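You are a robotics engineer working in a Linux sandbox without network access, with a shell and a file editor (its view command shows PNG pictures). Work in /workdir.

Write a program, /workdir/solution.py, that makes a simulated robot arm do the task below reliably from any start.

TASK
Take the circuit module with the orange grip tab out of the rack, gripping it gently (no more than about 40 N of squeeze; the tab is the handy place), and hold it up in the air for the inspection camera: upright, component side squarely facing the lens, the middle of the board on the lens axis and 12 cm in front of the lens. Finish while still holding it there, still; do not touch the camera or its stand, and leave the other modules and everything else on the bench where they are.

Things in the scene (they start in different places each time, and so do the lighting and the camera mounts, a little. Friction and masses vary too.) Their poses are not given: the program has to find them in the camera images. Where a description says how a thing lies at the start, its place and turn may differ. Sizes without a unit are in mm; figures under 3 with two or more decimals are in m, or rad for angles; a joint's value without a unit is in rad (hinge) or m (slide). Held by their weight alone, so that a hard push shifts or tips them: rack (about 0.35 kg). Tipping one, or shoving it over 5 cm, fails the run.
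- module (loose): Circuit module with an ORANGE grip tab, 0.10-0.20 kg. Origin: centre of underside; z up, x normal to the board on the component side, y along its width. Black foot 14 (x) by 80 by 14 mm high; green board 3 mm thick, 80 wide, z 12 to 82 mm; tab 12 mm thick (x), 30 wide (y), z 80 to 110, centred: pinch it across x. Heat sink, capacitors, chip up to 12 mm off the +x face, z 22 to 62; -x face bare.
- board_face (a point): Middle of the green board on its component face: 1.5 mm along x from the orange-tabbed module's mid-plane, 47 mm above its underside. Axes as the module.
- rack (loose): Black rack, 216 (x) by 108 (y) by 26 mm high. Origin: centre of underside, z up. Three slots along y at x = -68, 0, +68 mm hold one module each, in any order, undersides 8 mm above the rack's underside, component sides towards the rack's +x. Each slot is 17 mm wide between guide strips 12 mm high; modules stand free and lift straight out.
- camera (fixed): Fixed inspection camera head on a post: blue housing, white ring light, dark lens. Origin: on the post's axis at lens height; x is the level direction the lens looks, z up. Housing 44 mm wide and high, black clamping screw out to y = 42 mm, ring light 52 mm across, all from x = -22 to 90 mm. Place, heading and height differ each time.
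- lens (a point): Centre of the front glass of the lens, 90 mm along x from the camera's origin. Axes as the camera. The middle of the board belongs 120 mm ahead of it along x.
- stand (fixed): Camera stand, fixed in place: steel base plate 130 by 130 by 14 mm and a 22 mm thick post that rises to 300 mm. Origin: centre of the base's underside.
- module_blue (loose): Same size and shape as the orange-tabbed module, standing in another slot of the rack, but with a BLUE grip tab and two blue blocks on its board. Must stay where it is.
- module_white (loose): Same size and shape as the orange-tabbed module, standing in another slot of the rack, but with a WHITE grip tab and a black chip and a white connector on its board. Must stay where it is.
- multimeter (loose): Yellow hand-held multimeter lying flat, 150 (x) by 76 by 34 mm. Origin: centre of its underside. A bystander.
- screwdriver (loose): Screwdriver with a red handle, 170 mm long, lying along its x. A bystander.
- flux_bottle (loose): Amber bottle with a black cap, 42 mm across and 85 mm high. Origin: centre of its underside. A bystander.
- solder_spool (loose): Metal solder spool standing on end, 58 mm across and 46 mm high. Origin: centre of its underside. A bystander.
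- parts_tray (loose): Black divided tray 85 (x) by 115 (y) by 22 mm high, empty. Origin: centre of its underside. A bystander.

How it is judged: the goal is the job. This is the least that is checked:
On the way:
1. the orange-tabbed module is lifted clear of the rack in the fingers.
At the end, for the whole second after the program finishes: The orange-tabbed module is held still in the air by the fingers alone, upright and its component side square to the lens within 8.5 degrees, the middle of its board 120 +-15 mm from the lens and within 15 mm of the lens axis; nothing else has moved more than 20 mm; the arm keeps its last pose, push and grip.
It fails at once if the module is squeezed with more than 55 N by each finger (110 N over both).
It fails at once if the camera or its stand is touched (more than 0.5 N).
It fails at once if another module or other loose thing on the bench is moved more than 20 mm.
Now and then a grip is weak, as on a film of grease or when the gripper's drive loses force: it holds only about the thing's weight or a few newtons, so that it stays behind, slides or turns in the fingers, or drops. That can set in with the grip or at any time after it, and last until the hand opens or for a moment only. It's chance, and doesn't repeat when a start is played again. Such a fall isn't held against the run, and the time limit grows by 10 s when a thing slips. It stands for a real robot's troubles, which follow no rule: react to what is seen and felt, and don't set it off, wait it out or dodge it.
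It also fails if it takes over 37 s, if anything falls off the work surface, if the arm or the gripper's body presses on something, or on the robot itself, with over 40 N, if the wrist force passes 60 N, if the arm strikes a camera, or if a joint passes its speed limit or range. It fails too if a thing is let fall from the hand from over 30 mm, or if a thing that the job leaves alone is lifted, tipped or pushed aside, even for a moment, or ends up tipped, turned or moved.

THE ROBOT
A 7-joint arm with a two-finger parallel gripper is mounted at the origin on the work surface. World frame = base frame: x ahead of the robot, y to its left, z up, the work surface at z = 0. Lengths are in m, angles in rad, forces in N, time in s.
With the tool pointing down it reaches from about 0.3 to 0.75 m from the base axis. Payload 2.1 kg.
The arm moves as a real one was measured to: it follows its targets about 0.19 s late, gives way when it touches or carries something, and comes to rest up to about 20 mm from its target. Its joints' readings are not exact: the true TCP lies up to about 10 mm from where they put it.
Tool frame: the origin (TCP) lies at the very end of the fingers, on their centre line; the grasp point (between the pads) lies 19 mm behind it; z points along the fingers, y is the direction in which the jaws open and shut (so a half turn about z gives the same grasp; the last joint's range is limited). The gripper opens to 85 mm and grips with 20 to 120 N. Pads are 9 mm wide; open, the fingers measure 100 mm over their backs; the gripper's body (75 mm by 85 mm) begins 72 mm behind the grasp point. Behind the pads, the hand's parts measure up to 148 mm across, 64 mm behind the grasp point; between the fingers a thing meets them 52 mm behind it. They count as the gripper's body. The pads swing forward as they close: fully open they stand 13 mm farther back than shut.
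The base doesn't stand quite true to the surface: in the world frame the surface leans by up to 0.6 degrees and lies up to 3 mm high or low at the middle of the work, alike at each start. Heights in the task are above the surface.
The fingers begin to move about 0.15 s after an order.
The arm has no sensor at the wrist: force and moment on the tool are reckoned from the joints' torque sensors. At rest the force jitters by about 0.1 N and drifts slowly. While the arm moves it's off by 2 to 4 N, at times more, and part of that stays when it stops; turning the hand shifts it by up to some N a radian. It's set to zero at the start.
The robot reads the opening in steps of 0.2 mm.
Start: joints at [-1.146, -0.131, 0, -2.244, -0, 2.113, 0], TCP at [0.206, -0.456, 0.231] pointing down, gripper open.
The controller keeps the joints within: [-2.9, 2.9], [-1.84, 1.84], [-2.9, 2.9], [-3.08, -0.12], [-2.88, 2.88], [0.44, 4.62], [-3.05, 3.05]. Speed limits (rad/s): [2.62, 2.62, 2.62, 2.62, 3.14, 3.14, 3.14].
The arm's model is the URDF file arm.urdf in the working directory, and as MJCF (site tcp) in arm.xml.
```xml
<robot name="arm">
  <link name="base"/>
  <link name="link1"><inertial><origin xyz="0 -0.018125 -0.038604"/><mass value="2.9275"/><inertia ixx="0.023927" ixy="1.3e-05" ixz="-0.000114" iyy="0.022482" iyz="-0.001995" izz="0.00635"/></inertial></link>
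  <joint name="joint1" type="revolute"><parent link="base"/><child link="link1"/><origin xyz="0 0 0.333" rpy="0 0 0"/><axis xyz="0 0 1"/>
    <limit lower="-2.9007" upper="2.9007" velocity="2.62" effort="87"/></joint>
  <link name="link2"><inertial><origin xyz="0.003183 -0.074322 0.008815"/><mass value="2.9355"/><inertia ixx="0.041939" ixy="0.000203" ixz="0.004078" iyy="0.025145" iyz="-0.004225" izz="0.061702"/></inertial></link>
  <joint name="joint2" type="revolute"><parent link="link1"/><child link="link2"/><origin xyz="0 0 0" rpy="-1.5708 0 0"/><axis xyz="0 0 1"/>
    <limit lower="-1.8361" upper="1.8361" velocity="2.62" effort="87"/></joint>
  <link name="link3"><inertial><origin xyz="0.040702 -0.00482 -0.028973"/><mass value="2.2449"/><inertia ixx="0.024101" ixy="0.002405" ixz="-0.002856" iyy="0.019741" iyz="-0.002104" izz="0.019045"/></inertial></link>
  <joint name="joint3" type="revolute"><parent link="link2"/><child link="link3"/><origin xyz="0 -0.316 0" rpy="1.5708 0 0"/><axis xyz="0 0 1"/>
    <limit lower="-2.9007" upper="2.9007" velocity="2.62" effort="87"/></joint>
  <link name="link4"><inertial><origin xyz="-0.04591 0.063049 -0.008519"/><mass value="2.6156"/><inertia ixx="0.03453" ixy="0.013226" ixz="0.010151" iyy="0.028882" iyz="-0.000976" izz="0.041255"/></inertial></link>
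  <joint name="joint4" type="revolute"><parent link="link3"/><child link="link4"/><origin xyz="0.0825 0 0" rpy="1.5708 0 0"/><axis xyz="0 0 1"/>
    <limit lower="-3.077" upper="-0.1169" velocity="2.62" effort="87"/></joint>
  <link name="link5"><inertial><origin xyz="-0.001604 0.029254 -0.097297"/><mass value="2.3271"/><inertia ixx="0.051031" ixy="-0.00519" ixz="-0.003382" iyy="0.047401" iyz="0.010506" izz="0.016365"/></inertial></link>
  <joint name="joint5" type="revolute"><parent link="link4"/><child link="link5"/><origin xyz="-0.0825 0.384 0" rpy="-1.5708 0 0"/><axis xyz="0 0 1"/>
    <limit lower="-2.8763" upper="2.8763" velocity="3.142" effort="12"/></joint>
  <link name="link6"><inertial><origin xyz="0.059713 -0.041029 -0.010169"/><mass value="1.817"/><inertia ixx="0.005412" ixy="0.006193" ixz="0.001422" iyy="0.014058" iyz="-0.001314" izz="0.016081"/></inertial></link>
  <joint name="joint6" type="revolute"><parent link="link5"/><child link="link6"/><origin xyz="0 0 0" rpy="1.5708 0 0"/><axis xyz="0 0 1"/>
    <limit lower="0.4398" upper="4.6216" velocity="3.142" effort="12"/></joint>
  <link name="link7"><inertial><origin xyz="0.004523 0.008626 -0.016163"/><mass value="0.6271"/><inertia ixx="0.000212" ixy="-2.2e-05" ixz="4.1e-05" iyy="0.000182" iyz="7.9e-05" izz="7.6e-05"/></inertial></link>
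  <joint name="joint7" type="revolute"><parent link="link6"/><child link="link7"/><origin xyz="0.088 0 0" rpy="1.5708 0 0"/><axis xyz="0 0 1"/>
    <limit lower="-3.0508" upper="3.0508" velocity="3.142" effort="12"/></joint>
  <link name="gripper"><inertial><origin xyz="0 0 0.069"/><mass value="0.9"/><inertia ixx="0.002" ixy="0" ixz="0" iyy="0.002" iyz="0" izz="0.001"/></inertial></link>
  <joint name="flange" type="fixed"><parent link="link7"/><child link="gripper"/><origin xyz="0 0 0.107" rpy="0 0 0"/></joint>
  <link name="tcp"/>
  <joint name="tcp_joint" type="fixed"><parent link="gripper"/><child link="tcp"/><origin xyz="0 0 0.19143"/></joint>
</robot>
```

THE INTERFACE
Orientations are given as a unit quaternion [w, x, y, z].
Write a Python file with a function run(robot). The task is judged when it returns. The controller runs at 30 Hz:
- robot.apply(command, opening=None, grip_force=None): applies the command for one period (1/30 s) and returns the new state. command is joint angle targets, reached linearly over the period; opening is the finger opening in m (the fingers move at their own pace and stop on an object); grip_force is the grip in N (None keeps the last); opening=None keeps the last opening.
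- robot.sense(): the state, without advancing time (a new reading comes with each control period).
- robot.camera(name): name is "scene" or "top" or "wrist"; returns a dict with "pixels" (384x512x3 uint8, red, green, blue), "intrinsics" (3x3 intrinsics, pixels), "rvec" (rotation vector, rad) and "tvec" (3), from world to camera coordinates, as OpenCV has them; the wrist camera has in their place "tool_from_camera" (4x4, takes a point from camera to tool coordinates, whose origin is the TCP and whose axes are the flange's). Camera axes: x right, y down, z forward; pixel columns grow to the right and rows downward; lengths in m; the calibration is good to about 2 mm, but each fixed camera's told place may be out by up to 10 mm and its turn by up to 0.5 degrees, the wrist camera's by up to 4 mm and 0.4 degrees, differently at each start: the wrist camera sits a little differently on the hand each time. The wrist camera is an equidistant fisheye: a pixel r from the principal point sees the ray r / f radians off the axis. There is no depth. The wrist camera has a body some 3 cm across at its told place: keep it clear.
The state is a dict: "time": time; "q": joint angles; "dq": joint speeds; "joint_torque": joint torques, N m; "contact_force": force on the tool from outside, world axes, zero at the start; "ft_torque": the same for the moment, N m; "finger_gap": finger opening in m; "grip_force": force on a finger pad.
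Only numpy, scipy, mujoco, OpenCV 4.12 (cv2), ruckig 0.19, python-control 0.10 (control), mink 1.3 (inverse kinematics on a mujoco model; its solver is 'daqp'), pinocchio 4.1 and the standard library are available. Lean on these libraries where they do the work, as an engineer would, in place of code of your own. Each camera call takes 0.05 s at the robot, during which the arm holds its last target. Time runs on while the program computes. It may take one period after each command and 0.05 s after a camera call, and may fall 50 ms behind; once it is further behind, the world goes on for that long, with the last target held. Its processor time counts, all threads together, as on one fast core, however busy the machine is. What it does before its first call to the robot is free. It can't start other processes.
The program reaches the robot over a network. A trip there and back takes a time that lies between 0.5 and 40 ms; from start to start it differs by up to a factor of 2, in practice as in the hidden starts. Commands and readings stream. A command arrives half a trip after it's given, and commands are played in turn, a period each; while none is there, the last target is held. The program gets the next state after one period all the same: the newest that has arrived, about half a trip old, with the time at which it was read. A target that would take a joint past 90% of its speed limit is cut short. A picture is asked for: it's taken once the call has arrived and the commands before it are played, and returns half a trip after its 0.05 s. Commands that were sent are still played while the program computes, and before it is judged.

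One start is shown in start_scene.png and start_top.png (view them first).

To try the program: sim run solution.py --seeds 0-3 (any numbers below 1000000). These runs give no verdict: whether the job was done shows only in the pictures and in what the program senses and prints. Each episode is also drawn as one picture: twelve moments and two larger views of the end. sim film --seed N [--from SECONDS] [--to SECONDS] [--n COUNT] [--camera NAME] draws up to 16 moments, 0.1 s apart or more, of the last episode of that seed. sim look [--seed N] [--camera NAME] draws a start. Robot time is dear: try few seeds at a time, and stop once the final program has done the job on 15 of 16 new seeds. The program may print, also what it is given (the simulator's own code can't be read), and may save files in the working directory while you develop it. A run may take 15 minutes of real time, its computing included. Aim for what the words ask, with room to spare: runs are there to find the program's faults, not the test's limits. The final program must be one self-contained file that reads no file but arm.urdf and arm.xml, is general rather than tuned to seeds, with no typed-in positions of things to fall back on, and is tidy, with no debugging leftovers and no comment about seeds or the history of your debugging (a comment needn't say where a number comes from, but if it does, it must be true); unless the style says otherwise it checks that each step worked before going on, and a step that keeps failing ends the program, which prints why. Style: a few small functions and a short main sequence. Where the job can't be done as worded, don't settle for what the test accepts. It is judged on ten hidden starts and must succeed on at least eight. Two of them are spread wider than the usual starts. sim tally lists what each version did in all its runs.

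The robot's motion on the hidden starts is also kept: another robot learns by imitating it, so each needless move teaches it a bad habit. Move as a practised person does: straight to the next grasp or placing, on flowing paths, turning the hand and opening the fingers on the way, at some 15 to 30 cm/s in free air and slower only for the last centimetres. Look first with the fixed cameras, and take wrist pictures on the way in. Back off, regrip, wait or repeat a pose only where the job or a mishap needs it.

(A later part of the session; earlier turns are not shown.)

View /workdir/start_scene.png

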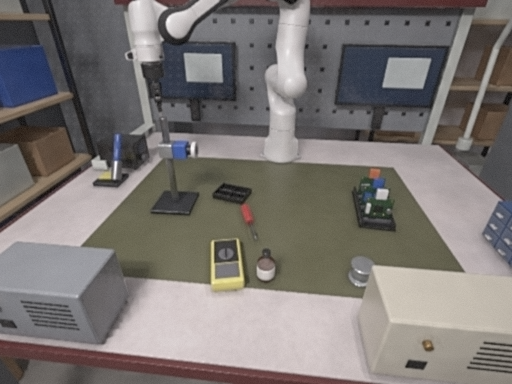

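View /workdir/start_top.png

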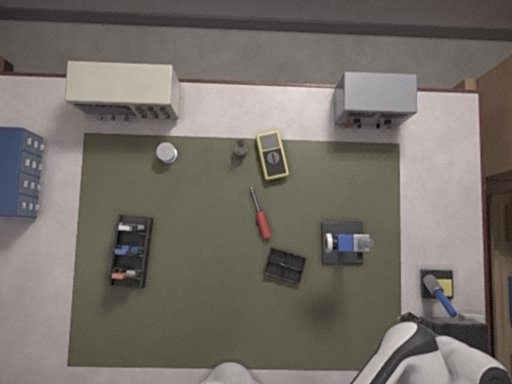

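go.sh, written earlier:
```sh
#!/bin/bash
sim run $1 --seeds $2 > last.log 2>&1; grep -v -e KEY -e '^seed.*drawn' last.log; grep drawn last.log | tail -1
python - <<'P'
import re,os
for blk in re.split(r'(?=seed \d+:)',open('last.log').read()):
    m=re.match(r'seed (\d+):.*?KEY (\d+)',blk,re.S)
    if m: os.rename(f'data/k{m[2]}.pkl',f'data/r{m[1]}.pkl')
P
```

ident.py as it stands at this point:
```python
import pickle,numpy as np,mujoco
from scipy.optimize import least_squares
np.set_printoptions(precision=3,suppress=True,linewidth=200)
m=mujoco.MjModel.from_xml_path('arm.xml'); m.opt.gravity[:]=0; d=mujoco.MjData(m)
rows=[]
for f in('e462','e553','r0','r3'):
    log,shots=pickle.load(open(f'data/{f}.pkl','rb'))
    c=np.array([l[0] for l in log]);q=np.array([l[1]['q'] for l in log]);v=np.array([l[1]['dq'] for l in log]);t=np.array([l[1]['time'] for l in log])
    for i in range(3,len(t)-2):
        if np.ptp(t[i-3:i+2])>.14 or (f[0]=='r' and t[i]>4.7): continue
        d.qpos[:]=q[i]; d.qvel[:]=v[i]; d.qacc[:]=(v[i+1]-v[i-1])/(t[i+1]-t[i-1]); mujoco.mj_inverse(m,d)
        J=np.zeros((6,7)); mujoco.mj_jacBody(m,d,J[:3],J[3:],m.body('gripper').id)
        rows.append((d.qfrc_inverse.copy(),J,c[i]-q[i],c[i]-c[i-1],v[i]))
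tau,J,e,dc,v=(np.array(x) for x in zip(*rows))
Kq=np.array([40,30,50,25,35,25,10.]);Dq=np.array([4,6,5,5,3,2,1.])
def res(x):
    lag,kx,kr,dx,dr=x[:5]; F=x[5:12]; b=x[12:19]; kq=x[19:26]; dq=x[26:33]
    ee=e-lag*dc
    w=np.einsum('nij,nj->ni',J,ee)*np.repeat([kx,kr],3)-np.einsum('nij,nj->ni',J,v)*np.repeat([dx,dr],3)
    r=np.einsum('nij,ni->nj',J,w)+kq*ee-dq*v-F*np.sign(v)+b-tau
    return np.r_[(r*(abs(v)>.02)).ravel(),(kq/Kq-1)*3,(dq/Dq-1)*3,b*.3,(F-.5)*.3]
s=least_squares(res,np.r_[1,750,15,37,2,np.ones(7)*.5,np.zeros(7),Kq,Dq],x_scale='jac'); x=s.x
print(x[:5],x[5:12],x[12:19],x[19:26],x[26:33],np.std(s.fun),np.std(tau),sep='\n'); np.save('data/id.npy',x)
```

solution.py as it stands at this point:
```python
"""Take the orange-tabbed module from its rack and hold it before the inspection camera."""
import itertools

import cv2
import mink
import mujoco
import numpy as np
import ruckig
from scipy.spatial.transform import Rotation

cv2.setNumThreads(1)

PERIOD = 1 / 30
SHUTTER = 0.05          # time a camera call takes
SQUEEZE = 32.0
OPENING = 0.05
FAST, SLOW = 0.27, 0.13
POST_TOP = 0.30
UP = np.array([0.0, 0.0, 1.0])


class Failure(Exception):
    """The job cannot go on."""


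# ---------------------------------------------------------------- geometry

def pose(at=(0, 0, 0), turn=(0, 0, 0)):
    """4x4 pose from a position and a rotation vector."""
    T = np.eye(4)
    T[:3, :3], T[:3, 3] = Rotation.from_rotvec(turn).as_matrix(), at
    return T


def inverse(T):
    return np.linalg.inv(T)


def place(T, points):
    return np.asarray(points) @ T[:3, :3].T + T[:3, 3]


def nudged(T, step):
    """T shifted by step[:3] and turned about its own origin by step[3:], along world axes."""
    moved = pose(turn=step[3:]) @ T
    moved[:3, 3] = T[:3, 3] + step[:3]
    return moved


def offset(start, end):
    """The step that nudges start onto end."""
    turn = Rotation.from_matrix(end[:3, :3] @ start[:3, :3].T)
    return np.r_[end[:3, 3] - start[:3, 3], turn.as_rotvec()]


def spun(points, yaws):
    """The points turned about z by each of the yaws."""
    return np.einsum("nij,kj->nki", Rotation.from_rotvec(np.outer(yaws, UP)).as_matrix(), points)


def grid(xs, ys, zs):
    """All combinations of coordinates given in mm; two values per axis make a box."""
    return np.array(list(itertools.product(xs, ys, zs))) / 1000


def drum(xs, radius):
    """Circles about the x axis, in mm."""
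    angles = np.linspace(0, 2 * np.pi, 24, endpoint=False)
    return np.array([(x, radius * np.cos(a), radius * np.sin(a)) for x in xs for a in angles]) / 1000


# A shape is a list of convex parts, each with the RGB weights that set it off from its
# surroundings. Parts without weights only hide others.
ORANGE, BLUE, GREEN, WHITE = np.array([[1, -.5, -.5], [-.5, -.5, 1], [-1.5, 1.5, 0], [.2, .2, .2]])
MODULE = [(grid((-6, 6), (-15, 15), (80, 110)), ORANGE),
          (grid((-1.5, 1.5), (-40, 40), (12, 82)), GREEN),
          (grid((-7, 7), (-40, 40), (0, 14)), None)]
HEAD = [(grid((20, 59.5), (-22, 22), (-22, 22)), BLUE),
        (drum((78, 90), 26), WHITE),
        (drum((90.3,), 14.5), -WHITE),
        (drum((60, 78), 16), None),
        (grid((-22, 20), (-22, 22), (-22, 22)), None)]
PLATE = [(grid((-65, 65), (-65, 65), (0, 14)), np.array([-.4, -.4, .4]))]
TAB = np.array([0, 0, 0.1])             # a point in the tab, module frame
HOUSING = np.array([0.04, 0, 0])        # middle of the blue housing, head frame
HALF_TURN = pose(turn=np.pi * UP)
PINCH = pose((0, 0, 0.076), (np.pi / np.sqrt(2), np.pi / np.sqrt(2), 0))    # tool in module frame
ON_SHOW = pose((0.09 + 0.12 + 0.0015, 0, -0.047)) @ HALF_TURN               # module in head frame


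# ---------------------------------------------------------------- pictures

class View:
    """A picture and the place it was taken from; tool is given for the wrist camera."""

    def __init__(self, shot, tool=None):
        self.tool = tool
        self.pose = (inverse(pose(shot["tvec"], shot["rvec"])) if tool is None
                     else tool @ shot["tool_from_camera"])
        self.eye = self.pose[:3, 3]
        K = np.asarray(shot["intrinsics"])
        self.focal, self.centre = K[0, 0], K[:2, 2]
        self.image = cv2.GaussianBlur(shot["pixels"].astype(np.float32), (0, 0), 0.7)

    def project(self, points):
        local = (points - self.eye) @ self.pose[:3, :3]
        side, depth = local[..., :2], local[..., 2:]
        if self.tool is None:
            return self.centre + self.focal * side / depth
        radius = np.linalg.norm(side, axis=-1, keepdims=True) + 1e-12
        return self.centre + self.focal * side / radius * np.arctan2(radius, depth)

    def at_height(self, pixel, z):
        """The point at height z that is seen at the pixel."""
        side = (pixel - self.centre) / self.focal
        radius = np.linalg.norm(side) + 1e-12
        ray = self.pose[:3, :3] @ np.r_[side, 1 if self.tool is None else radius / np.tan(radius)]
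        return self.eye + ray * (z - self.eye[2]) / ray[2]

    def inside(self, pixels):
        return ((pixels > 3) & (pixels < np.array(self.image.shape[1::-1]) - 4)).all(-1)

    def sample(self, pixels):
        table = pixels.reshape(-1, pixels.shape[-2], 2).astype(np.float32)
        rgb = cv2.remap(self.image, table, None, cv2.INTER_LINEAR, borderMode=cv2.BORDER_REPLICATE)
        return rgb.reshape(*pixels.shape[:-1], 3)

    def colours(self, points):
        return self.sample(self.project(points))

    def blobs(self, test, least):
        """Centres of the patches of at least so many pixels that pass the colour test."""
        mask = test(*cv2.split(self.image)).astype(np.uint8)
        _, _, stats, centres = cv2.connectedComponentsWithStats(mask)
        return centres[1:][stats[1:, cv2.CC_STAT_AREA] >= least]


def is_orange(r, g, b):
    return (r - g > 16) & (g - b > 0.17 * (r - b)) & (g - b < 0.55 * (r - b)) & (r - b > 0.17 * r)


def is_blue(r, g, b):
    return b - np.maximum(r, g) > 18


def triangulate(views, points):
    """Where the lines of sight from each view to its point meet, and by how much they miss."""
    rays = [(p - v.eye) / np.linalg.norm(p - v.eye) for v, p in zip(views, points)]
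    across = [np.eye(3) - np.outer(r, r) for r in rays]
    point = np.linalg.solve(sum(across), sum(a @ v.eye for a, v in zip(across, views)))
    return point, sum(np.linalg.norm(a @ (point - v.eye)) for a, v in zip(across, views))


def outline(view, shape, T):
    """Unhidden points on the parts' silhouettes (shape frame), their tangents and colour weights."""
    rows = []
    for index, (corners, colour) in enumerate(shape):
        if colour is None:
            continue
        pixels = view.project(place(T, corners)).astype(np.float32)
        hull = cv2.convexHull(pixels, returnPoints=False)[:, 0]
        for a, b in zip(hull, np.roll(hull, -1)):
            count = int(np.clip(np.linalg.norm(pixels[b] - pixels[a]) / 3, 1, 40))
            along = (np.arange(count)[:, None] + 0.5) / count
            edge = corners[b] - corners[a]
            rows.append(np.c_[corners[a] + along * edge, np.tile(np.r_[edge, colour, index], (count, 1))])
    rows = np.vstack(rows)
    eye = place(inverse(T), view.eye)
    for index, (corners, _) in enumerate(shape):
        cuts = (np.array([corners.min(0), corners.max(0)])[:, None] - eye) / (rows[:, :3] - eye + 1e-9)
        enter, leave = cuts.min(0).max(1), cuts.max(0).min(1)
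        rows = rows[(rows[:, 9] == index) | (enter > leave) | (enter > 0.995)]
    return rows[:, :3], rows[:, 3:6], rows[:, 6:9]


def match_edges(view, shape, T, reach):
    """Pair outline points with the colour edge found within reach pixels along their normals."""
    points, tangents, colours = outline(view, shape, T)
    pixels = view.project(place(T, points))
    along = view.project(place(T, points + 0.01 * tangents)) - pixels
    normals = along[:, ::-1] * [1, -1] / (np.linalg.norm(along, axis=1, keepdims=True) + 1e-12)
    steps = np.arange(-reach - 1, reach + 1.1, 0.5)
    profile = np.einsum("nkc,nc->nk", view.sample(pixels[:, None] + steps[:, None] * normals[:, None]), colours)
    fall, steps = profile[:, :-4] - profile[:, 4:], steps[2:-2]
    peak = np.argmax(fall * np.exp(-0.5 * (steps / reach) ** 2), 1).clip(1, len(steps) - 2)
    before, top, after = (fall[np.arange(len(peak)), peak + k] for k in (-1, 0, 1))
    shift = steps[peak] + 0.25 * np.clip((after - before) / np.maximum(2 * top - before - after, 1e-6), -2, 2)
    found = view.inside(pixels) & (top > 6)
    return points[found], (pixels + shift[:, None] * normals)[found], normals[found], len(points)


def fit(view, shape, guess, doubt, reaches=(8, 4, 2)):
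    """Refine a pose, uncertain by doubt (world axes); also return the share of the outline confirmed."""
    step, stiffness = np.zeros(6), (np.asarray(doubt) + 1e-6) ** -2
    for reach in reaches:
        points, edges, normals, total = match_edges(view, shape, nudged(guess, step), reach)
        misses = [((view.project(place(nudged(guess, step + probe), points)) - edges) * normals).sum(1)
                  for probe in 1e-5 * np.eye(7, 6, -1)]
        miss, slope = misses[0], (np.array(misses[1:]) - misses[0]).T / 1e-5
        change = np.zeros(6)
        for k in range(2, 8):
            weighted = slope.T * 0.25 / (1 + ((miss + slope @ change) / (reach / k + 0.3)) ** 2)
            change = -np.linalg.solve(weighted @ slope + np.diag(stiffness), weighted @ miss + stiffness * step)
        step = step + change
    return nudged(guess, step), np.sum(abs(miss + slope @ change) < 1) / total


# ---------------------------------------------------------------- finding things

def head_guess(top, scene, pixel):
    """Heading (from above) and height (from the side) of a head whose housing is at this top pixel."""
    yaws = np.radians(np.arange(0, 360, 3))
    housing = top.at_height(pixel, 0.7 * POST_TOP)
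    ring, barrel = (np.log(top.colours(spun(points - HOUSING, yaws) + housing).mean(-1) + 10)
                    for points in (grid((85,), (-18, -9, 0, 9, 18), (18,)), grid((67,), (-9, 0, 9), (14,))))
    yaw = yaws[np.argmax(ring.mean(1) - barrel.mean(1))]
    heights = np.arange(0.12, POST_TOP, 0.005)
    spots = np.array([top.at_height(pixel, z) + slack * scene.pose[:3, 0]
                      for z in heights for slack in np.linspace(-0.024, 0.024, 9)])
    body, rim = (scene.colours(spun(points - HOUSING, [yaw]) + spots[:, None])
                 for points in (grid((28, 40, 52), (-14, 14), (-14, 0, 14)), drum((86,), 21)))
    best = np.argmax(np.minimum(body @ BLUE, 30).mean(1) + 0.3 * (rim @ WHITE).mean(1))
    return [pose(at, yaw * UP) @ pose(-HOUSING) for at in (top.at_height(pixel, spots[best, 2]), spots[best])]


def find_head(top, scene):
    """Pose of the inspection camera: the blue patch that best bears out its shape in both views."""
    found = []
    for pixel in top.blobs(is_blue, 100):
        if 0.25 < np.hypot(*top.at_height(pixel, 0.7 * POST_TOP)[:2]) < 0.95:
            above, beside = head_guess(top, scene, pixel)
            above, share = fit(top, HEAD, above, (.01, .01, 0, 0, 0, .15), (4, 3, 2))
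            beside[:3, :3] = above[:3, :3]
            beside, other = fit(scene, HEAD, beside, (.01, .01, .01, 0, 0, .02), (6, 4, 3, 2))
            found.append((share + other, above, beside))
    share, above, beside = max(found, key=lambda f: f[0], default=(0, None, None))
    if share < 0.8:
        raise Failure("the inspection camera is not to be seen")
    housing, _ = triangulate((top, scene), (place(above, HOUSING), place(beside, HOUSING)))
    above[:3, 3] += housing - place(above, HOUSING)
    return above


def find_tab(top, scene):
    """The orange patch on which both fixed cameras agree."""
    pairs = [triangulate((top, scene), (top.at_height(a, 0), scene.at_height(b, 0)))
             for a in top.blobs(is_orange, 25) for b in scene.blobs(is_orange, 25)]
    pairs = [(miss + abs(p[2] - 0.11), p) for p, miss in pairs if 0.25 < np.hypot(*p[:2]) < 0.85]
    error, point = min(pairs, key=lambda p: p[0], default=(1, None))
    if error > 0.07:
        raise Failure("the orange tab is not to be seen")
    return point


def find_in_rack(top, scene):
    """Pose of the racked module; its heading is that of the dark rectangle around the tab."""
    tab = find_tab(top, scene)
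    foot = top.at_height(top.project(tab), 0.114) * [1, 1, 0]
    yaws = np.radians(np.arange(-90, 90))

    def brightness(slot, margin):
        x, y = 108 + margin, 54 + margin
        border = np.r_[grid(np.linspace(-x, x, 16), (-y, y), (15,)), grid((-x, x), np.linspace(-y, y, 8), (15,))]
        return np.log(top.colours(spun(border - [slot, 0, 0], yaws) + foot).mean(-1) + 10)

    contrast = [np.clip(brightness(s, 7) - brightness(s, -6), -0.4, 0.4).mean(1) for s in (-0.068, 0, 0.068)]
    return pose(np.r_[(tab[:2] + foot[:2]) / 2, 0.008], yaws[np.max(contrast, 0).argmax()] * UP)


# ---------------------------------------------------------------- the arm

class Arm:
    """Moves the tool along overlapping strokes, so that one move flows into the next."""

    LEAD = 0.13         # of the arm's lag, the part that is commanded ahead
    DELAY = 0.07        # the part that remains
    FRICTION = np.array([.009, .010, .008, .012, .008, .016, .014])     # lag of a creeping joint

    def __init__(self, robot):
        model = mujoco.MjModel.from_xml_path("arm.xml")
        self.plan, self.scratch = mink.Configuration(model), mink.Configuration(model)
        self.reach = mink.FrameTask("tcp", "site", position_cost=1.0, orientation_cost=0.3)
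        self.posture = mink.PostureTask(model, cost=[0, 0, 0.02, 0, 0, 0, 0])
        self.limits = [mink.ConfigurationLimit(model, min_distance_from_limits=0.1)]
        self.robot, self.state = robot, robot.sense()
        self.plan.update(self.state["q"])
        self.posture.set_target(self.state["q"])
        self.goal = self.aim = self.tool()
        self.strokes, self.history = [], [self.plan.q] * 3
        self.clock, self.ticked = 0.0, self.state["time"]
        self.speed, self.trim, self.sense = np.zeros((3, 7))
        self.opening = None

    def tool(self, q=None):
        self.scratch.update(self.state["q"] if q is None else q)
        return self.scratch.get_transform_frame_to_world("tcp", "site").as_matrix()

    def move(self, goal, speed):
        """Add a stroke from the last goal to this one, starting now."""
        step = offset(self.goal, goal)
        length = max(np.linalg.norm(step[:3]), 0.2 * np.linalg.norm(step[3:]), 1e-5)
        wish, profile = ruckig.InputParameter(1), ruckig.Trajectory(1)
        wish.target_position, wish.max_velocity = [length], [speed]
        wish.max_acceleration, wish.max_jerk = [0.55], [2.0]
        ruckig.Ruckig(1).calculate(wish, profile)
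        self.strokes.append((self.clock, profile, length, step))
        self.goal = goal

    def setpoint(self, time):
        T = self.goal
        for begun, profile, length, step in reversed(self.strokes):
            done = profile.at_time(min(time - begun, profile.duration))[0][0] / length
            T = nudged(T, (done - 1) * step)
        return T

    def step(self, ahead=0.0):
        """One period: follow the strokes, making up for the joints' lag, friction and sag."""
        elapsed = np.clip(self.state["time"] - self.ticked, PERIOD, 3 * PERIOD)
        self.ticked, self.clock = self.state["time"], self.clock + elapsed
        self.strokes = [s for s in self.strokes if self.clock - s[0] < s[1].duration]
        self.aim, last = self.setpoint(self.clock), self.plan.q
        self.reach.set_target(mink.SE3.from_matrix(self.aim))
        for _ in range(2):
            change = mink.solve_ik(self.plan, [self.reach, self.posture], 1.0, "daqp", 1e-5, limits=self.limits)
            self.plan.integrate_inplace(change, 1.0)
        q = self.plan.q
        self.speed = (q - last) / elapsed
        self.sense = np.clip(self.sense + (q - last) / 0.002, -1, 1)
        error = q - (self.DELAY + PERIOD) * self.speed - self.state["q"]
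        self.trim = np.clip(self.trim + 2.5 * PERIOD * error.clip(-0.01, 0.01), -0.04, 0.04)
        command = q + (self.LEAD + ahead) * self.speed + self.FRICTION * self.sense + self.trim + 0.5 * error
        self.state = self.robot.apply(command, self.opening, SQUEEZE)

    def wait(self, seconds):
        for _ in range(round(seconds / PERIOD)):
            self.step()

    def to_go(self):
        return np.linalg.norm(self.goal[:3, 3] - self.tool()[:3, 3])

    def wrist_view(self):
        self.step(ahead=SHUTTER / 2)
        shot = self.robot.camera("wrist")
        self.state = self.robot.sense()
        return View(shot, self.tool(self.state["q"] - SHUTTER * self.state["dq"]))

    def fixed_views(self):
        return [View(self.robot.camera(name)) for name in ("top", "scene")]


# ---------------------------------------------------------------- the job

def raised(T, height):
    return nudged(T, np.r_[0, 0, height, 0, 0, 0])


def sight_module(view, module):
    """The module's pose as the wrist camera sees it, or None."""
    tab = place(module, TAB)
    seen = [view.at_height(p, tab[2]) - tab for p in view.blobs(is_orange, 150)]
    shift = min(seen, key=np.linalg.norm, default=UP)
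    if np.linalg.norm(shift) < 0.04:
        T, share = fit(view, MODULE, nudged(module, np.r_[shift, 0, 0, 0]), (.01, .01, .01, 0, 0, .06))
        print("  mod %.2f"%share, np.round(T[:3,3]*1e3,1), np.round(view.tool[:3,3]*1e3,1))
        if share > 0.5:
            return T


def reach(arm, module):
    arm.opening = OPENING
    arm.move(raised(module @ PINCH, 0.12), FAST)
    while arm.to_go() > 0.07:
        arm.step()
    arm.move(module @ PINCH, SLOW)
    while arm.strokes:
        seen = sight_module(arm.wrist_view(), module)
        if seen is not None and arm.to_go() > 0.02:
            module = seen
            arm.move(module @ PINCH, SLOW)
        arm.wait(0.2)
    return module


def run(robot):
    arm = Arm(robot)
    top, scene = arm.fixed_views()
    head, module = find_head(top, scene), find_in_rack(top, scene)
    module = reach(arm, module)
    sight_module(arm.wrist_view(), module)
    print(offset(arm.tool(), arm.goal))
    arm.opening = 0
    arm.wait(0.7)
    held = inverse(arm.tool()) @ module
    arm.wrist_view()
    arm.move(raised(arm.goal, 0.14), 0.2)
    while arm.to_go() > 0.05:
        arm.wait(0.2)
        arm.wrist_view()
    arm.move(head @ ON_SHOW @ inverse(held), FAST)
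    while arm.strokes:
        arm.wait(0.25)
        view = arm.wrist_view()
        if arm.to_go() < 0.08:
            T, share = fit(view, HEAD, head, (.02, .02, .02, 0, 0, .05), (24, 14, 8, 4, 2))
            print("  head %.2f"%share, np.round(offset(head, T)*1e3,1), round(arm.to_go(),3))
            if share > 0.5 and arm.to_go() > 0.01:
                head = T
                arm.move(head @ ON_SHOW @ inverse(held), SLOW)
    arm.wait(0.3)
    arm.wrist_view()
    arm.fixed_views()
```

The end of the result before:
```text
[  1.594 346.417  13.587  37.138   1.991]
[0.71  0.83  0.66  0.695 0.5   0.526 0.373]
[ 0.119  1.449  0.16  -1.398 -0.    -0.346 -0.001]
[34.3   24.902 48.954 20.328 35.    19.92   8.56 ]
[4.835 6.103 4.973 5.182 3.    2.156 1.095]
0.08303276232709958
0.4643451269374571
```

```bash
cd /workdir; python - <<'E'
s=open('solution.py').read()
a=s.index('    LEAD = 0.13'); b=s.index('    def __init__(self, robot):')
s=s[:a]+'''    # The drives act as springs and dampers, at the flange and at each joint; fitted to logged moves.
    SPRING = np.repeat([350, 14], 3), np.array([34, 25, 49, 20, 35, 20, 8.6])
    DAMPER = np.repeat([37, 2], 3), np.array([4.8, 6.1, 5, 5.2, 3, 2.2, 1.1])
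    FRICTION = np.array([0.7, 0.8, 0.65, 0.7, 0.5, 0.5, 0.37])
    BIAS = np.array([0.1, 1.4, 0.15, -1.4, 0, -0.35, 0])
    DELAY = 0.055       # from a command to the reading that shows it

'''+s[b:]
s=s.replace("self.strokes, self.history = [], [self.plan.q] * 3","self.strokes = []")
s=s.replace("self.speed, self.trim, self.sense = np.zeros((3, 7))","self.speed, self.trim, self.sense = np.zeros((3, 7))\n        self.spring = self.gains(self.SPRING)")
a=s.index('    def step(self, ahead'); b=s.index('    def wait(self')
s=s[:a]+'''    def gains(self, pair):
        J = self.plan.get_frame_jacobian("gripper", "body")
        return J.T * pair[0] @ J + np.diag(pair[1])

    def step(self, ahead=0.0):
        """One period: follow the strokes, making up for the arm's inertia, friction and sag."""
        elapsed = np.clip(self.state["time"] - self.ticked, PERIOD, 3 * PERIOD)
        self.ticked, self.clock = self.state["time"], self.clock + elapsed
        self.strokes = [s for s in self.strokes if self.clock - s[0] < s[1].duration]
        last = self.plan.q
        self.reach.set_target(mink.SE3.from_matrix(self.setpoint(self.clock)))
        for _ in range(2):
            change = mink.solve_ik(self.plan, [self.reach, self.posture], 1.0, "daqp", 1e-5, limits=self.limits)
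            self.plan.integrate_inplace(change, 1.0)
        q = self.plan.q
        speed = (q - last) / elapsed
        push, self.speed = (speed - self.speed) / elapsed, speed
        self.sense = np.clip(self.sense + (q - last) / 0.001, -1, 1)
        error = q - (self.DELAY + elapsed) * speed - self.state["q"]
        error -= speed * (speed @ error) / (speed @ speed + 0.01)     # being late is no error
        self.trim = np.clip(self.trim + KI * PERIOD * error, -0.03, 0.03)
        torque = (self.plan.get_inertia_matrix() @ push + self.gains(self.DAMPER) @ speed
                  + KF*self.FRICTION * self.sense - self.BIAS)
        command = q + ahead * speed + np.linalg.solve(self.gains(self.SPRING), torque) + self.trim + KP * error
        self.state = self.robot.apply(command, self.opening, SQUEEZE)

'''+s[b:]
s=s.replace("        self.spring = self.gains(self.SPRING)\n","").replace("self.goal = self.aim = ","self.goal = ")
s=s.replace("POST_TOP = 0.30","POST_TOP = 0.30\nKI,KP,KF=1.5,.5,1.")
open('solution.py','w').write(s)
E
cat > fake.py <<'E'
import mujoco,numpy as np,solution as S,itertools
np.set_printoptions(precision=1,suppress=True,linewidth=200)
x=np.load('data/id.npy')
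class Fake:
    def __init__(s,trip,fs,bs):
        s.m=mujoco.MjModel.from_xml_path('arm.xml'); s.m.opt.gravity[:]=0; s.m.opt.timestep=1/600; s.m.dof_frictionloss[:]=x[5:12]*fs; s.m.dof_solref[:]=[.005,1]; s.m.dof_solimp[:,:2]=[.99,.999]
        s.d=mujoco.MjData(s.m); s.d.qpos[:]=[-1.146,-.128,0,-2.248,0,2.112,0]; s.T=[-1,0]; s.U=[s.d.qpos.copy()]*2; s.lag=.043+trip; s.b=x[12:19]*bs; s.tr=[]; mujoco.mj_forward(s.m,s.d)
    def adv(s,dt,u):
        s.T.append(s.d.time+dt); s.U.append(np.array(u)); J=np.zeros((6,7)); T=np.array(s.T[-8:]);U=np.array(s.U[-8:])
        for _ in range(round(dt*600)):
            k=np.interp(s.d.time-s.lag,T,np.arange(len(T))); i=min(int(k),len(T)-2); e=U[i]+(k-i)*(U[i+1]-U[i])-s.d.qpos; v=s.d.qvel
            mujoco.mj_jacBody(s.m,s.d,J[:3],J[3:],8)
            s.d.qfrc_applied[:]=J.T@(np.repeat(x[1:3],3)*(J@e)-np.repeat(x[3:5],3)*(J@v))+x[19:26]*e-x[26:33]*v+s.b; mujoco.mj_step(s.m,s.d)
        s.tr.append(np.r_[s.d.time,s.d.site_xpos[0]])
    def sense(s): return dict(time=s.d.time,q=s.d.qpos.copy(),dq=s.d.qvel.copy())
    def apply(s,u,*a): s.adv(1/30,u); return s.sense()
def trial(trip,fs,bs,show=False):
    r=Fake(trip,fs,bs); a=S.Arm(r); G=S.pose((.55,.1,.008),(0,0,-.3))@S.PINCH
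    def look(): a.step(.025); r.adv(.05,r.U[-1]); a.state=r.sense()
    a.move(S.raised(G,.12),.27)
    while a.to_go()>.07:a.step()
    a.move(G,.13); n=len(r.tr)
    while a.strokes: look(); a.wait(.2)
    a.wait(.1)
    e1=S.offset(a.tool(),G); P=np.array(r.tr[n:]); lo=P[P[:,3]<.135]; dev=abs(lo[:,1:3]-G[:2,3]).max(); over=G[2,3]-P[:,3].min()
    a.wait(.5); n=len(r.tr); a.move(S.raised(G,.14),.2)
    while a.to_go()>.05: a.wait(.2); look()
    P=np.array(r.tr[n:]); d2=abs(P[:,1:3]-G[:2,3]).max()
    H=S.pose((.55,-.15,.16),(0,0,-1.7))@S.PINCH; a.move(H,.27)
    while a.strokes: a.wait(.25); look()
    a.wait(.2); e2=S.offset(a.tool(),H); p=a.tool()
    for _ in range(30): r.adv(1/30,r.U[-1])
    a.state=r.sense(); cr=S.offset(a.tool(),p)
    if show: P=np.array(r.tr); print(np.c_[P[1:,:1],P[1:,1:]*1e3,np.diff(P[:,1:],axis=0)/np.diff(P[:,:1],axis=0)*1e3][::3])
    n=np.linalg.norm
    return np.array([n(e1[:3]),n(e1[3:]),dev,over,d2,n(e2[:3]),n(e2[3:]),n(cr[:3])])*1e3
if __name__=='__main__':
  for S.KI,S.KP,S.KF in [(0,0,1),(1.5,0,1),(1.5,.5,1),(1.5,.5,.7),(3,1,.7),(1.5,1,.8),(1,1.5,.8)]:
    R=np.array([trial(*c) for c in[(.01,1,1),(0,.7,1),(.04,1.3,.7),(.04,.7,1.3)]]); print(S.KI,S.KP,S.KF,R[0],R.max(0))
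E
python fake.py
```

```text
0 0 1 [1.7 3.8 0.3 1.7 0.6 0.7 3.  0. ] [ 4.8  9.   1.1  4.7  2.8  2.2 11.4  0.1]
1.5 0 1 [ 1.5  3.8  1.6  1.1  1.1  1.8 14.8  0.4] [ 3.5 10.9  3.4  3.1  1.9  5.4 40.9  2.4]
1.5 0.5 1 [ 1.3  2.6  1.3  1.3  0.6  1.2 10.3  0. ] [ 3.2  9.8  2.3  3.2  2.8  3.7 25.7  0.9]
1.5 0.5 0.7 [ 0.7  2.   1.3 -0.4  1.   0.9  3.6  0.2] [ 1.6  5.2  1.9  1.4  2.2  1.6 13.7  0.6]
3 1 0.7 [ 0.8  1.1  0.8 -0.8  0.9  0.4  1.8  0. ] [ 1.5  3.6  1.9  2.   2.4  1.3 10.2  0.2]
1.5 1 0.8 [0.5 0.8 0.8 0.3 0.7 0.4 1.4 0.1] [ 1.5  6.8  1.9  2.7  1.8  1.  15.8  0.3]
1 1.5 0.8 [0.5 2.5 0.9 0.4 0.8 0.5 2.8 0. ] [ 0.8  8.8  1.7  3.2  3.4  3.8 17.8  5.8]
```

```bash
cd /workdir; python - <<'E'
import pickle,cv2,numpy as np
from solution import *
for s in range(16):
    d=pickle.load(open(f'data/s{s}.pkl','rb')); g=d['wrist']['pixels'].mean(2).astype(np.float32)
    if s==0: t=g[240:310,325:400]; print(View(d['wrist'],np.eye(4)).project(np.array([[0,0,-.013],[0,-.0427,-.013]])))
    r=cv2.matchTemplate(g[225:325,310:415],t,cv2.TM_CCOEFF_NORMED); print(np.array(np.unravel_index(r.argmax(),r.shape))[::-1]-15,end=' ')
np.set_printoptions(precision=1,suppress=True,linewidth=200)
for r in(0,3):
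    log,shots=pickle.load(open(f'data/r{r}.pkl','rb')); print()
    for n,c,a,b in shots:
        if n=='wrist' and b['finger_gap']<.02:
            H=inverse(PINCH); T,q=fit(View(c,np.eye(4)),MODULE,H,(.02,.004,.015,.01,.2,.01),(10,6,3,2))
            print(round(b['time'],2),place(T,TAB)*1e3,np.degrees(offset(H,T)[3:]),round(q,2))
E
```

```text
[[259.54411965 247.64622337]
 [335.45676153 246.67858899]]
[0 0] [-8 -1] [-3  0] [-1 -3] [ -4 -10] [ -1 -12] [2 0] [-4 -3] [-5 -1] [ 1 -4] [-9 -3] [-2  0] [-2 -5] [ 3 -2] [-1 -1] [-8 -2] 
5.33 [  0.8  -0.9 -26.1] [-0.1 -0.4 -0.1] 0.86
5.62 [  2.3  -0.9 -24.1] [-0.2 -3.6 -0.1] 0.82
5.91 [  0.9  -0.9 -26. ] [-0.1 -0.5 -0.1] 0.79
6.19 [  0.6  -0.9 -26.6] [-0.1 -0.  -0.1] 0.85
6.54 [  1.   -0.9 -25.9] [-0.1 -0.6 -0.1] 0.85
6.9 [  0.3  -0.9 -27. ] [-0.1 -0.3 -0.1] 0.86
7.25 [  0.2  -1.  -26.5] [-0.1  0.8 -0.1] 0.87
7.6 [  0.4  -1.  -26.2] [-0.1 -0.2 -0.1] 0.93
7.95 [  1.   -0.9 -25.4] [-0.2 -1.6 -0.1] 0.95
8.31 [  0.9  -0.9 -25.7] [-0.2 -1.6 -0.1] 0.95
8.66 [  0.9  -1.  -25.3] [-0.2 -1.5 -0.1] 0.94
9.04 [  1.   -0.9 -25.5] [-0.2 -1.5 -0.1] 0.97

5.58 [  5.    0.2 -22.6] [ 0.2 -3.6  0.2] 0.87
5.87 [  4.6   0.1 -23.2] [ 0.2 -2.6  0.3] 0.83
6.16 [  3.6   0.1 -24.4] [ 0.1 -0.4  0.2] 0.79
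6.44 [  4.3   0.1 -23.4] [ 0.1 -1.8  0.3] 0.79
6.79 [  5.    0.2 -22.7] [ 0.1 -2.7  0.2] 0.75
7.14 [  4.9   0.2 -22.9] [ 0.1 -3.8  0.2] 0.73
7.5 [  3.8   0.2 -23.9] [ 0.1 -0.2  0.1] 0.77
7.85 [  5.7   0.3 -21.7] [ 0.  -3.9  0. ] 0.8
8.2 [  4.3   0.2 -23.4] [ 0.  -1.8  0.1] 0.8
8.56 [  3.3   0.2 -24.6] [0.  0.8 0.1] 0.8
8.91 [  3.4   0.1 -24.5] [-0.   0.5  0.1] 0.75
9.29 [  3.3   0.1 -24.7] [0.  0.7 0.1] 0.75
```

```bash
cd /workdir; python - <<'E'
s=open('solution.py').read()
s=s.replace("\nKI,KP,KF=1.5,.5,1.","").replace("KI *","2.5 *").replace("KF*self","0.7 * self").replace("KP *","0.8 *")
s=s.replace("(grid((-7, 7), (-40, 40), (0, 14)), None)]","(grid((-7, 7), (-40, 40), (0, 14)), -WHITE)]")
a=s.index("PLATE = ");b=s.index("TAB = ")
s=s[:a]+"PADS = [(grid((-4.5, 4.5), (side * 25, side * 26), (-38, -4)), -WHITE) for side in (-1, 1)]\n"+s[b:]
a=s.index("def match_edges");b=s.index("    steps = np.arange(-reach")
s=s[:a]+'''    return points, pixels, normals, colours


def match_edges(view, shape, T, reach):
    """Pair outline points with the colour edge found within reach pixels along their normals."""
    points, pixels, normals, colours = outline(view, shape, T)
'''+s[b:]
s=s.replace('''    return rows[:, :3], rows[:, 3:6], rows[:, 6:9]


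    return points, pixels, normals, colours
''','''    pixels, onward = (view.project(place(T, rows[:, :3] + k * rows[:, 3:6])) for k in (0, 0.01))
    normals = (onward - pixels)[:, ::-1] * [1, -1] / (np.linalg.norm(onward - pixels, axis=1)[:, None] + 1e-12)
    return rows[:, :3], pixels, normals, rows[:, 6:9]


def seek(view, shape, guess, span):
    """Slide a pose across the view, by up to span pixels, to where its outline stands out most."""
    _, pixels, normals, colours = outline(view, shape, guess)
    shifts = np.array(list(itertools.product(np.linspace(-span, span, 21), repeat=2)))
    inner, outer = (view.sample(pixels[::2] + k * span / 10 * normals[::2] + shifts[:, None]) for k in (-1, 1))
    contrast = np.einsum("snc,nc->sn", inner - outer, colours[::2]).clip(-20, 20)
    shift = shifts[(contrast * view.inside(pixels[::2] + shifts[:, None])).sum(1).argmax()]
    middle = place(guess, shape[0][0].mean(0))
    return nudged(guess, np.r_[view.at_height(view.project(middle) + shift, middle[2]) - middle, 0, 0, 0])
''')
s=s.replace("(shape frame), their tangents and colour weights.","(shape frame), with pixels, normals and weights.")
a=s.index("def fit(");b=s.index("        miss, slope =")
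s=s[:a]+'''def fit(view, shape, guess, doubt, reaches=(6, 3, 2)):
    """Refine a pose that is uncertain by doubt (along and about its own axes, at its first part).

    Also returns the share of the outline that the picture confirms.
    """
    pivot = shape[0][0].mean(0)

    def moved(step):
        return guess @ pose(pivot + step[:3], step[3:]) @ pose(-pivot)

    step, stiffness = np.zeros(6), (np.asarray(doubt) + 1e-6) ** -2
    for reach in reaches:
        points, edges, normals, total = match_edges(view, shape, moved(step), reach)
        misses = [((view.project(place(moved(step + probe), points)) - edges) * normals).sum(1)
                  for probe in 1e-5 * np.eye(7, 6, -1)]
'''+s[b:]
s=s.replace("return nudged(guess, step), np.sum","return moved(step), np.sum")
s=s.replace('''        return View(shot, self.tool(self.state["q"] - SHUTTER * self.state["dq"]))''','''        return View(shot, self.tool(self.state["q"] - SHUTTER * self.state["dq"]), self.skew)''')
s=s.replace("        self.opening = None\n","        self.opening, self.skew = None, 0.0\n")
s=s.replace("def __init__(self, shot, tool=None):","def __init__(self, shot, tool=None, skew=0.0):").replace('else tool @ shot["tool_from_camera"])','else tool @ pose((0, skew, 0)) @ shot["tool_from_camera"])')
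a=s.index("def sight_module")
s=s[:a]+'''def sight_module(view, module):
    """The module's pose as the wrist camera sees it, or None."""
    T, share = fit(view, MODULE[:2], seek(view, MODULE[:1], module, 25), (.01, .01, .01, 0, 0, .06))
    print("  mod %.2f"%share, np.round(T[:3,3]*1e3,1), np.round(view.tool[:3,3]*1e3,1))
    return T if share > 0.5 else None


def centre_camera(arm):
    """Measure from the pads how far the wrist camera sits to the side of its told place."""
    view = arm.wrist_view()
    pads, share = fit(view, PADS, view.tool, (.002, .005, 0, 0, 0, 0), (10, 5, 2))
    print('pads', (inverse(view.tool) @ pads)[:3,3].round(4), share)
    if share > 0.4:
        arm.skew -= (inverse(view.tool) @ pads)[1, 3]


def reach(arm, module):
    arm.opening = OPENING
    arm.move(raised(module @ PINCH, 0.12), FAST)
    while arm.to_go() > 0.3:
        arm.step()
    centre_camera(arm)
    while arm.to_go() > 0.07:
        arm.step()
    arm.move(module @ PINCH, SLOW)
    while arm.to_go() > 0.025:
        seen = sight_module(arm.wrist_view(), module)
        if seen is not None:
            module = seen
            arm.move(module @ PINCH, SLOW)
        arm.wait(0.2)
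    while arm.strokes:
        arm.step()
    return module


def inhand(arm, view, held):
    T, share = fit(view, MODULE, view.tool @ held, (.002, .003, .005, .1, .01, .01), (8, 4, 2))
    H = inverse(view.tool) @ T
    print("   %.1f hand %.2f" % (arm.state["time"], share), (place(H, TAB) * 1e3).round(1), np.degrees(offset(held, H)[4]).round(1), round(arm.state["finger_gap"]*1e3,1), round(arm.state["grip_force"],1))


def run(robot):
    arm = Arm(robot)
    top, scene = arm.fixed_views()
    head, module = find_head(top, scene), find_in_rack(top, scene)
    module = reach(arm, module)
    print((offset(arm.tool(), arm.goal)*1e3).round(1))
    arm.opening = 0
    arm.wait(0.45)
    held = inverse(arm.tool()) @ module
    inhand(arm, arm.wrist_view(), held)
    arm.move(raised(arm.goal, 0.14), 0.2)
    while arm.to_go() > 0.05:
        arm.wait(0.2)
        inhand(arm, arm.wrist_view(), held)
    arm.move(head @ ON_SHOW @ inverse(held), FAST)
    while arm.strokes:
        arm.wait(0.25)
        view = arm.wrist_view()
        inhand(arm, view, held)
        if arm.to_go() < 0.08:
            T, share = fit(view, HEAD, seek(view, HEAD, head, 35), (.02, .02, .02, 0, 0, .05), (8, 4, 2, 2))
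            print("  head %.2f"%share, np.round(offset(head, T)*1e3,1), round(arm.to_go(),3))
            if share > 0.5 and abs(offset(head, T)[:3]).max() > 0.002:
                head = T
                arm.move(head @ ON_SHOW @ inverse(held), SLOW)
    arm.wait(0.3)
    inhand(arm, arm.wrist_view(), held)
    arm.fixed_views()
'''
open('solution.py','w').write(s)
E
./go.sh dev.py 1,2,4,5
```

```text
seed 1: ran (10.65 s, 0.07 s of it while the program computed)
  peaks (forces smoothed over 0.04 s; joint_speed as a share of its limit): {'wrist_N': 3.03, 'joint_speed': 0.37}
  printed:
    pads [ 0.0009  0.003  -0.    ] 0.7903225806451613
      mod 0.86 [527.2 139.3   6.3] [489.2  96.9 205.9]
      mod 0.78 [525.8 138.    7.7] [512.6 138.  199. ]
      mod 0.81 [525.3 136.   11.9] [526.6 137.1 166.2]
      mod 0.78 [524.7 137.2  12.4] [525.2 136.1 131.7]
    [-0.4  0.3 -0.6  0.3 -0.2  5.8]
       4.8 hand 0.70 [  1.1  -0.1 -23.7] -0.3 10.9 33.8
       5.1 hand 0.72 [  1.2  -0.1 -23.5] -0.5 10.9 33.5
       5.4 hand 0.76 [  1.5  -0.  -23.2] -1.1 10.9 33.5
       5.7 hand 0.74 [  1.6  -0.  -23.1] -1.0 10.9 33.5
       6.0 hand 0.75 [  1.6   0.  -22.8] -0.1 10.9 33.5
       6.4 hand 0.68 [  1.6   0.  -22.9] -1.2 10.9 33.4
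       6.7 hand 0.76 [  1.4   0.  -23.3] -1.2 10.9 33.4
       7.1 hand 0.76 [  1.6  -0.  -22.6] -1.1 10.9 33.4
       7.5 hand 0.87 [  1.5   0.  -22.6] -1.0 10.9 33.4
      head 0.39 [  8.7 -21.3  11.   -0.    0.  -15.8] 0.034
       7.8 hand 0.80 [  1.6   0.1 -22.3] -0.9 10.9 33.4
      head 0.68 [  7.1 -20.9  10.4  -0.   -0.  -23. ] 0.004
       8.2 hand 0.74 [  1.2   0.  -22.7] 0.3 10.9 33.4
      head 0.74 [-0.9  1.1  0.4 -0.  -0.  -5.7] 0.017
       8.5 hand 0.61 [  1.5   0.  -22.5] -1.0 10.9 33.4
      head 0.93 [-1.7  1.4  0.2 -0.   0.  -7.5] 0.002
       8.9 hand 0.62 [  1.5   0.  -22.4] -1.0 10.9 33.4
      head 0.93 [-1.9  1.5  0.2 -0.   0.  -7.6] 0.001
       9.2 hand 0.63 [  1.4   0.  -22.6] -0.8 10.9 33.4
seed 2: ran (11.17 s, 0.08 s of it while the program computed)
  peaks (forces smoothed over 0.04 s; joint_speed as a share of its limit): {'wrist_N': 2.78, 'joint_speed': 0.29}
  printed:
    pads [ 0.0019 -0.0002 -0.    ] 0.6774193548387096
      mod 0.47 [600.  250.3   6.7] [573.9 204.9 205.4]
      mod 0.68 [597.7 247.8  10.1] [596.6 245.6 199.3]
      mod 0.70 [597.  247.2  12.2] [598.9 249.9 168.3]
      mod 0.71 [596.5 248.1  12.7] [596.3 246.7 134.8]
    [-0.7  1.  -1.3  0.1  0.   1.4]
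       5.3 hand 0.65 [  1.3  -0.3 -24.8] -0.4 11.0 33.6
       5.6 hand 0.65 [  0.8  -0.3 -25.2] -0.0 11.7 11.7
       5.9 hand 0.77 [  1.   -0.1 -23.2] -3.5 10.7 39.0
       6.2 hand 0.72 [  1.3  -0.1 -22.6] 0.5 10.7 39.0
       6.5 hand 0.71 [  1.6  -0.1 -22.2] -0.2 10.7 39.0
       6.9 hand 0.75 [  1.8  -0.1 -21.8] -0.5 10.7 39.0
       7.3 hand 0.79 [  2.   -0.2 -21.4] -0.6 10.7 39.0
       7.6 hand 0.83 [  2.2  -0.2 -20.9] -0.7 10.7 39.0
       8.0 hand 0.82 [  1.9  -0.2 -21.1] -0.4 10.7 39.0
      head 0.07 [-20.5  16.7   4.    0.    0.   -2.7] 0.078
       8.3 hand 0.74 [  2.   -0.2 -21. ] -0.4 10.7 39.0
      head 0.63 [ -5.2 -21.9  -0.6  -0.   -0.  -31.9] 0.016
       8.7 hand 0.71 [  2.   -0.3 -21.5] -0.5 10.7 39.0
      head 0.75 [ 0.1  0.8 -0.8 -0.  -0.  -2.8] 0.018
       9.0 hand 0.70 [  2.1  -0.3 -21.1] -0.5 10.7 39.0
      head 0.88 [-0.1  1.4 -1.  -0.   0.  -3.4] 0.003
       9.4 hand 0.70 [  1.8  -0.3 -21.4] -0.3 10.7 39.0
      head 0.88 [-0.2  1.5 -1.1 -0.   0.  -4. ] 0.001
       9.8 hand 0.71 [  2.1  -0.3 -21.2] -0.5 10.7 39.0
seed 4: ran (9.97 s, 0.08 s of it while the program computed)
  peaks (forces smoothed over 0.04 s; joint_speed as a share of its limit): {'wrist_N': 2.79, 'joint_speed': 0.25}
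  printed:
    pads [-0.001   0.0002  0.    ] 0.8387096774193549
      mod 0.62 [554.9  95.3   4.5] [516.1  55.  205.7]
      mod 0.75 [554.3  95.2   4.5] [540.6  93.2 198.8]
      mod 0.85 [552.9  93.9   8.6] [555.   94.9 161.7]
      mod 0.91 [552.1  94.5   8.5] [553.   93.7 125.6]
    [-0.6  1.6 -0.5  0.2 -0.3  3.9]
       4.8 hand 0.73 [  2.6  -0.2 -23.1] -0.5 11.0 33.5
       5.1 hand 0.74 [  2.6  -0.2 -23. ] -0.9 11.0 33.4
       5.4 hand 0.83 [  3.2  -0.  -22.6] -5.0 11.0 33.3
       5.7 hand 0.77 [  2.5  -0.  -23.1] 0.6 11.7 14.5
       6.0 hand 0.76 [  2.4  -0.  -20.6] 0.9 10.9 38.9
       6.4 hand 0.70 [  1.9  -0.  -21.2] 1.0 10.9 38.9
       6.7 hand 0.75 [  1.9  -0.  -21.2] 0.9 10.9 39.0
       7.1 hand 0.86 [  2.2   0.  -20.8] -0.6 10.9 39.0
      head 0.64 [ 10.1 -15.8  -9.3  -0.   -0.  -39.5] 0.036
       7.5 hand 0.82 [  2.1  -0.  -21. ] -0.4 10.9 39.0
      head 0.92 [-0.3  0.7 -1.9 -0.   0.  -1.9] 0.018
       7.8 hand 0.73 [  2.4   0.  -20.7] -4.5 10.9 39.0
      head 0.92 [-1.1  1.4 -1.8 -0.   0.  -4.4] 0.002
       8.2 hand 0.77 [  2.9   0.  -20.3] -5.3 10.9 39.0
      head 0.92 [-0.8  1.4 -2.  -0.   0.  -2.5] 0.001
       8.6 hand 0.76 [  2.9   0.  -20.2] -4.9 10.9 39.0
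seed 5: ran (10.29 s, 0.08 s of it while the program computed)
  peaks (forces smoothed over 0.04 s; joint_speed as a share of its limit): {'wrist_N': 3.02, 'joint_speed': 0.29}
  printed:
    pads [-0.0029 -0.0005  0.    ] 0.8225806451612904
      mod 0.51 [633.1 182.8   5.4] [595.2 140.1 205.7]
      mod 0.75 [632.6 181.6   7.4] [624.2 179.2 198.9]
      mod 0.79 [631.2 180.5  10.7] [632.5 181.1 165.7]
      mod 0.79 [630.8 181.4  11.3] [631.1 180.6 132. ]
    [-0.5  1.1 -1.   0.1 -0.4  1.5]
       5.2 hand 0.71 [  2.6  -0.2 -22.7] -1.6 11.0 33.8
       5.5 hand 0.72 [  2.5  -0.2 -22.7] -1.4 11.0 33.5
       5.7 hand 0.77 [  2.6  -0.2 -22.7] -1.1 11.0 33.4
       6.0 hand 0.77 [  2.9  -0.1 -22.1] -1.3 11.0 33.4
       6.4 hand 0.74 [  2.4  -0.1 -22.7] 0.5 11.0 33.4
       6.7 hand 0.70 [  2.8  -0.1 -22.1] -1.2 11.0 33.5
       7.1 hand 0.86 [  2.5  -0.1 -22.7] -1.1 11.0 33.5
       7.4 hand 0.84 [  2.6  -0.2 -22.5] -1.1 11.0 33.5
       7.8 hand 0.83 [  2.2  -0.2 -23.1] -1.0 11.0 33.5
      head 0.75 [  2.  -12.2  -4.6  -0.   -0.  -10.2] 0.014
       8.2 hand 0.82 [  2.1  -0.2 -22.9] 0.6 11.0 33.5
      head 0.91 [ 1.1  0.5 -1.1 -0.   0.   2.9] 0.009
       8.5 hand 0.79 [  2.3  -0.2 -22.5] 0.6 11.0 33.5
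      head 0.92 [ 1.1  1.1 -1.  -0.   0.   2.3] 0.002
       8.9 hand 0.78 [  1.9  -0.2 -23. ] 0.8 11.0 33.5
4 run
seed 5 drawn, picture: /workdir/pics/film_26_5.png
```

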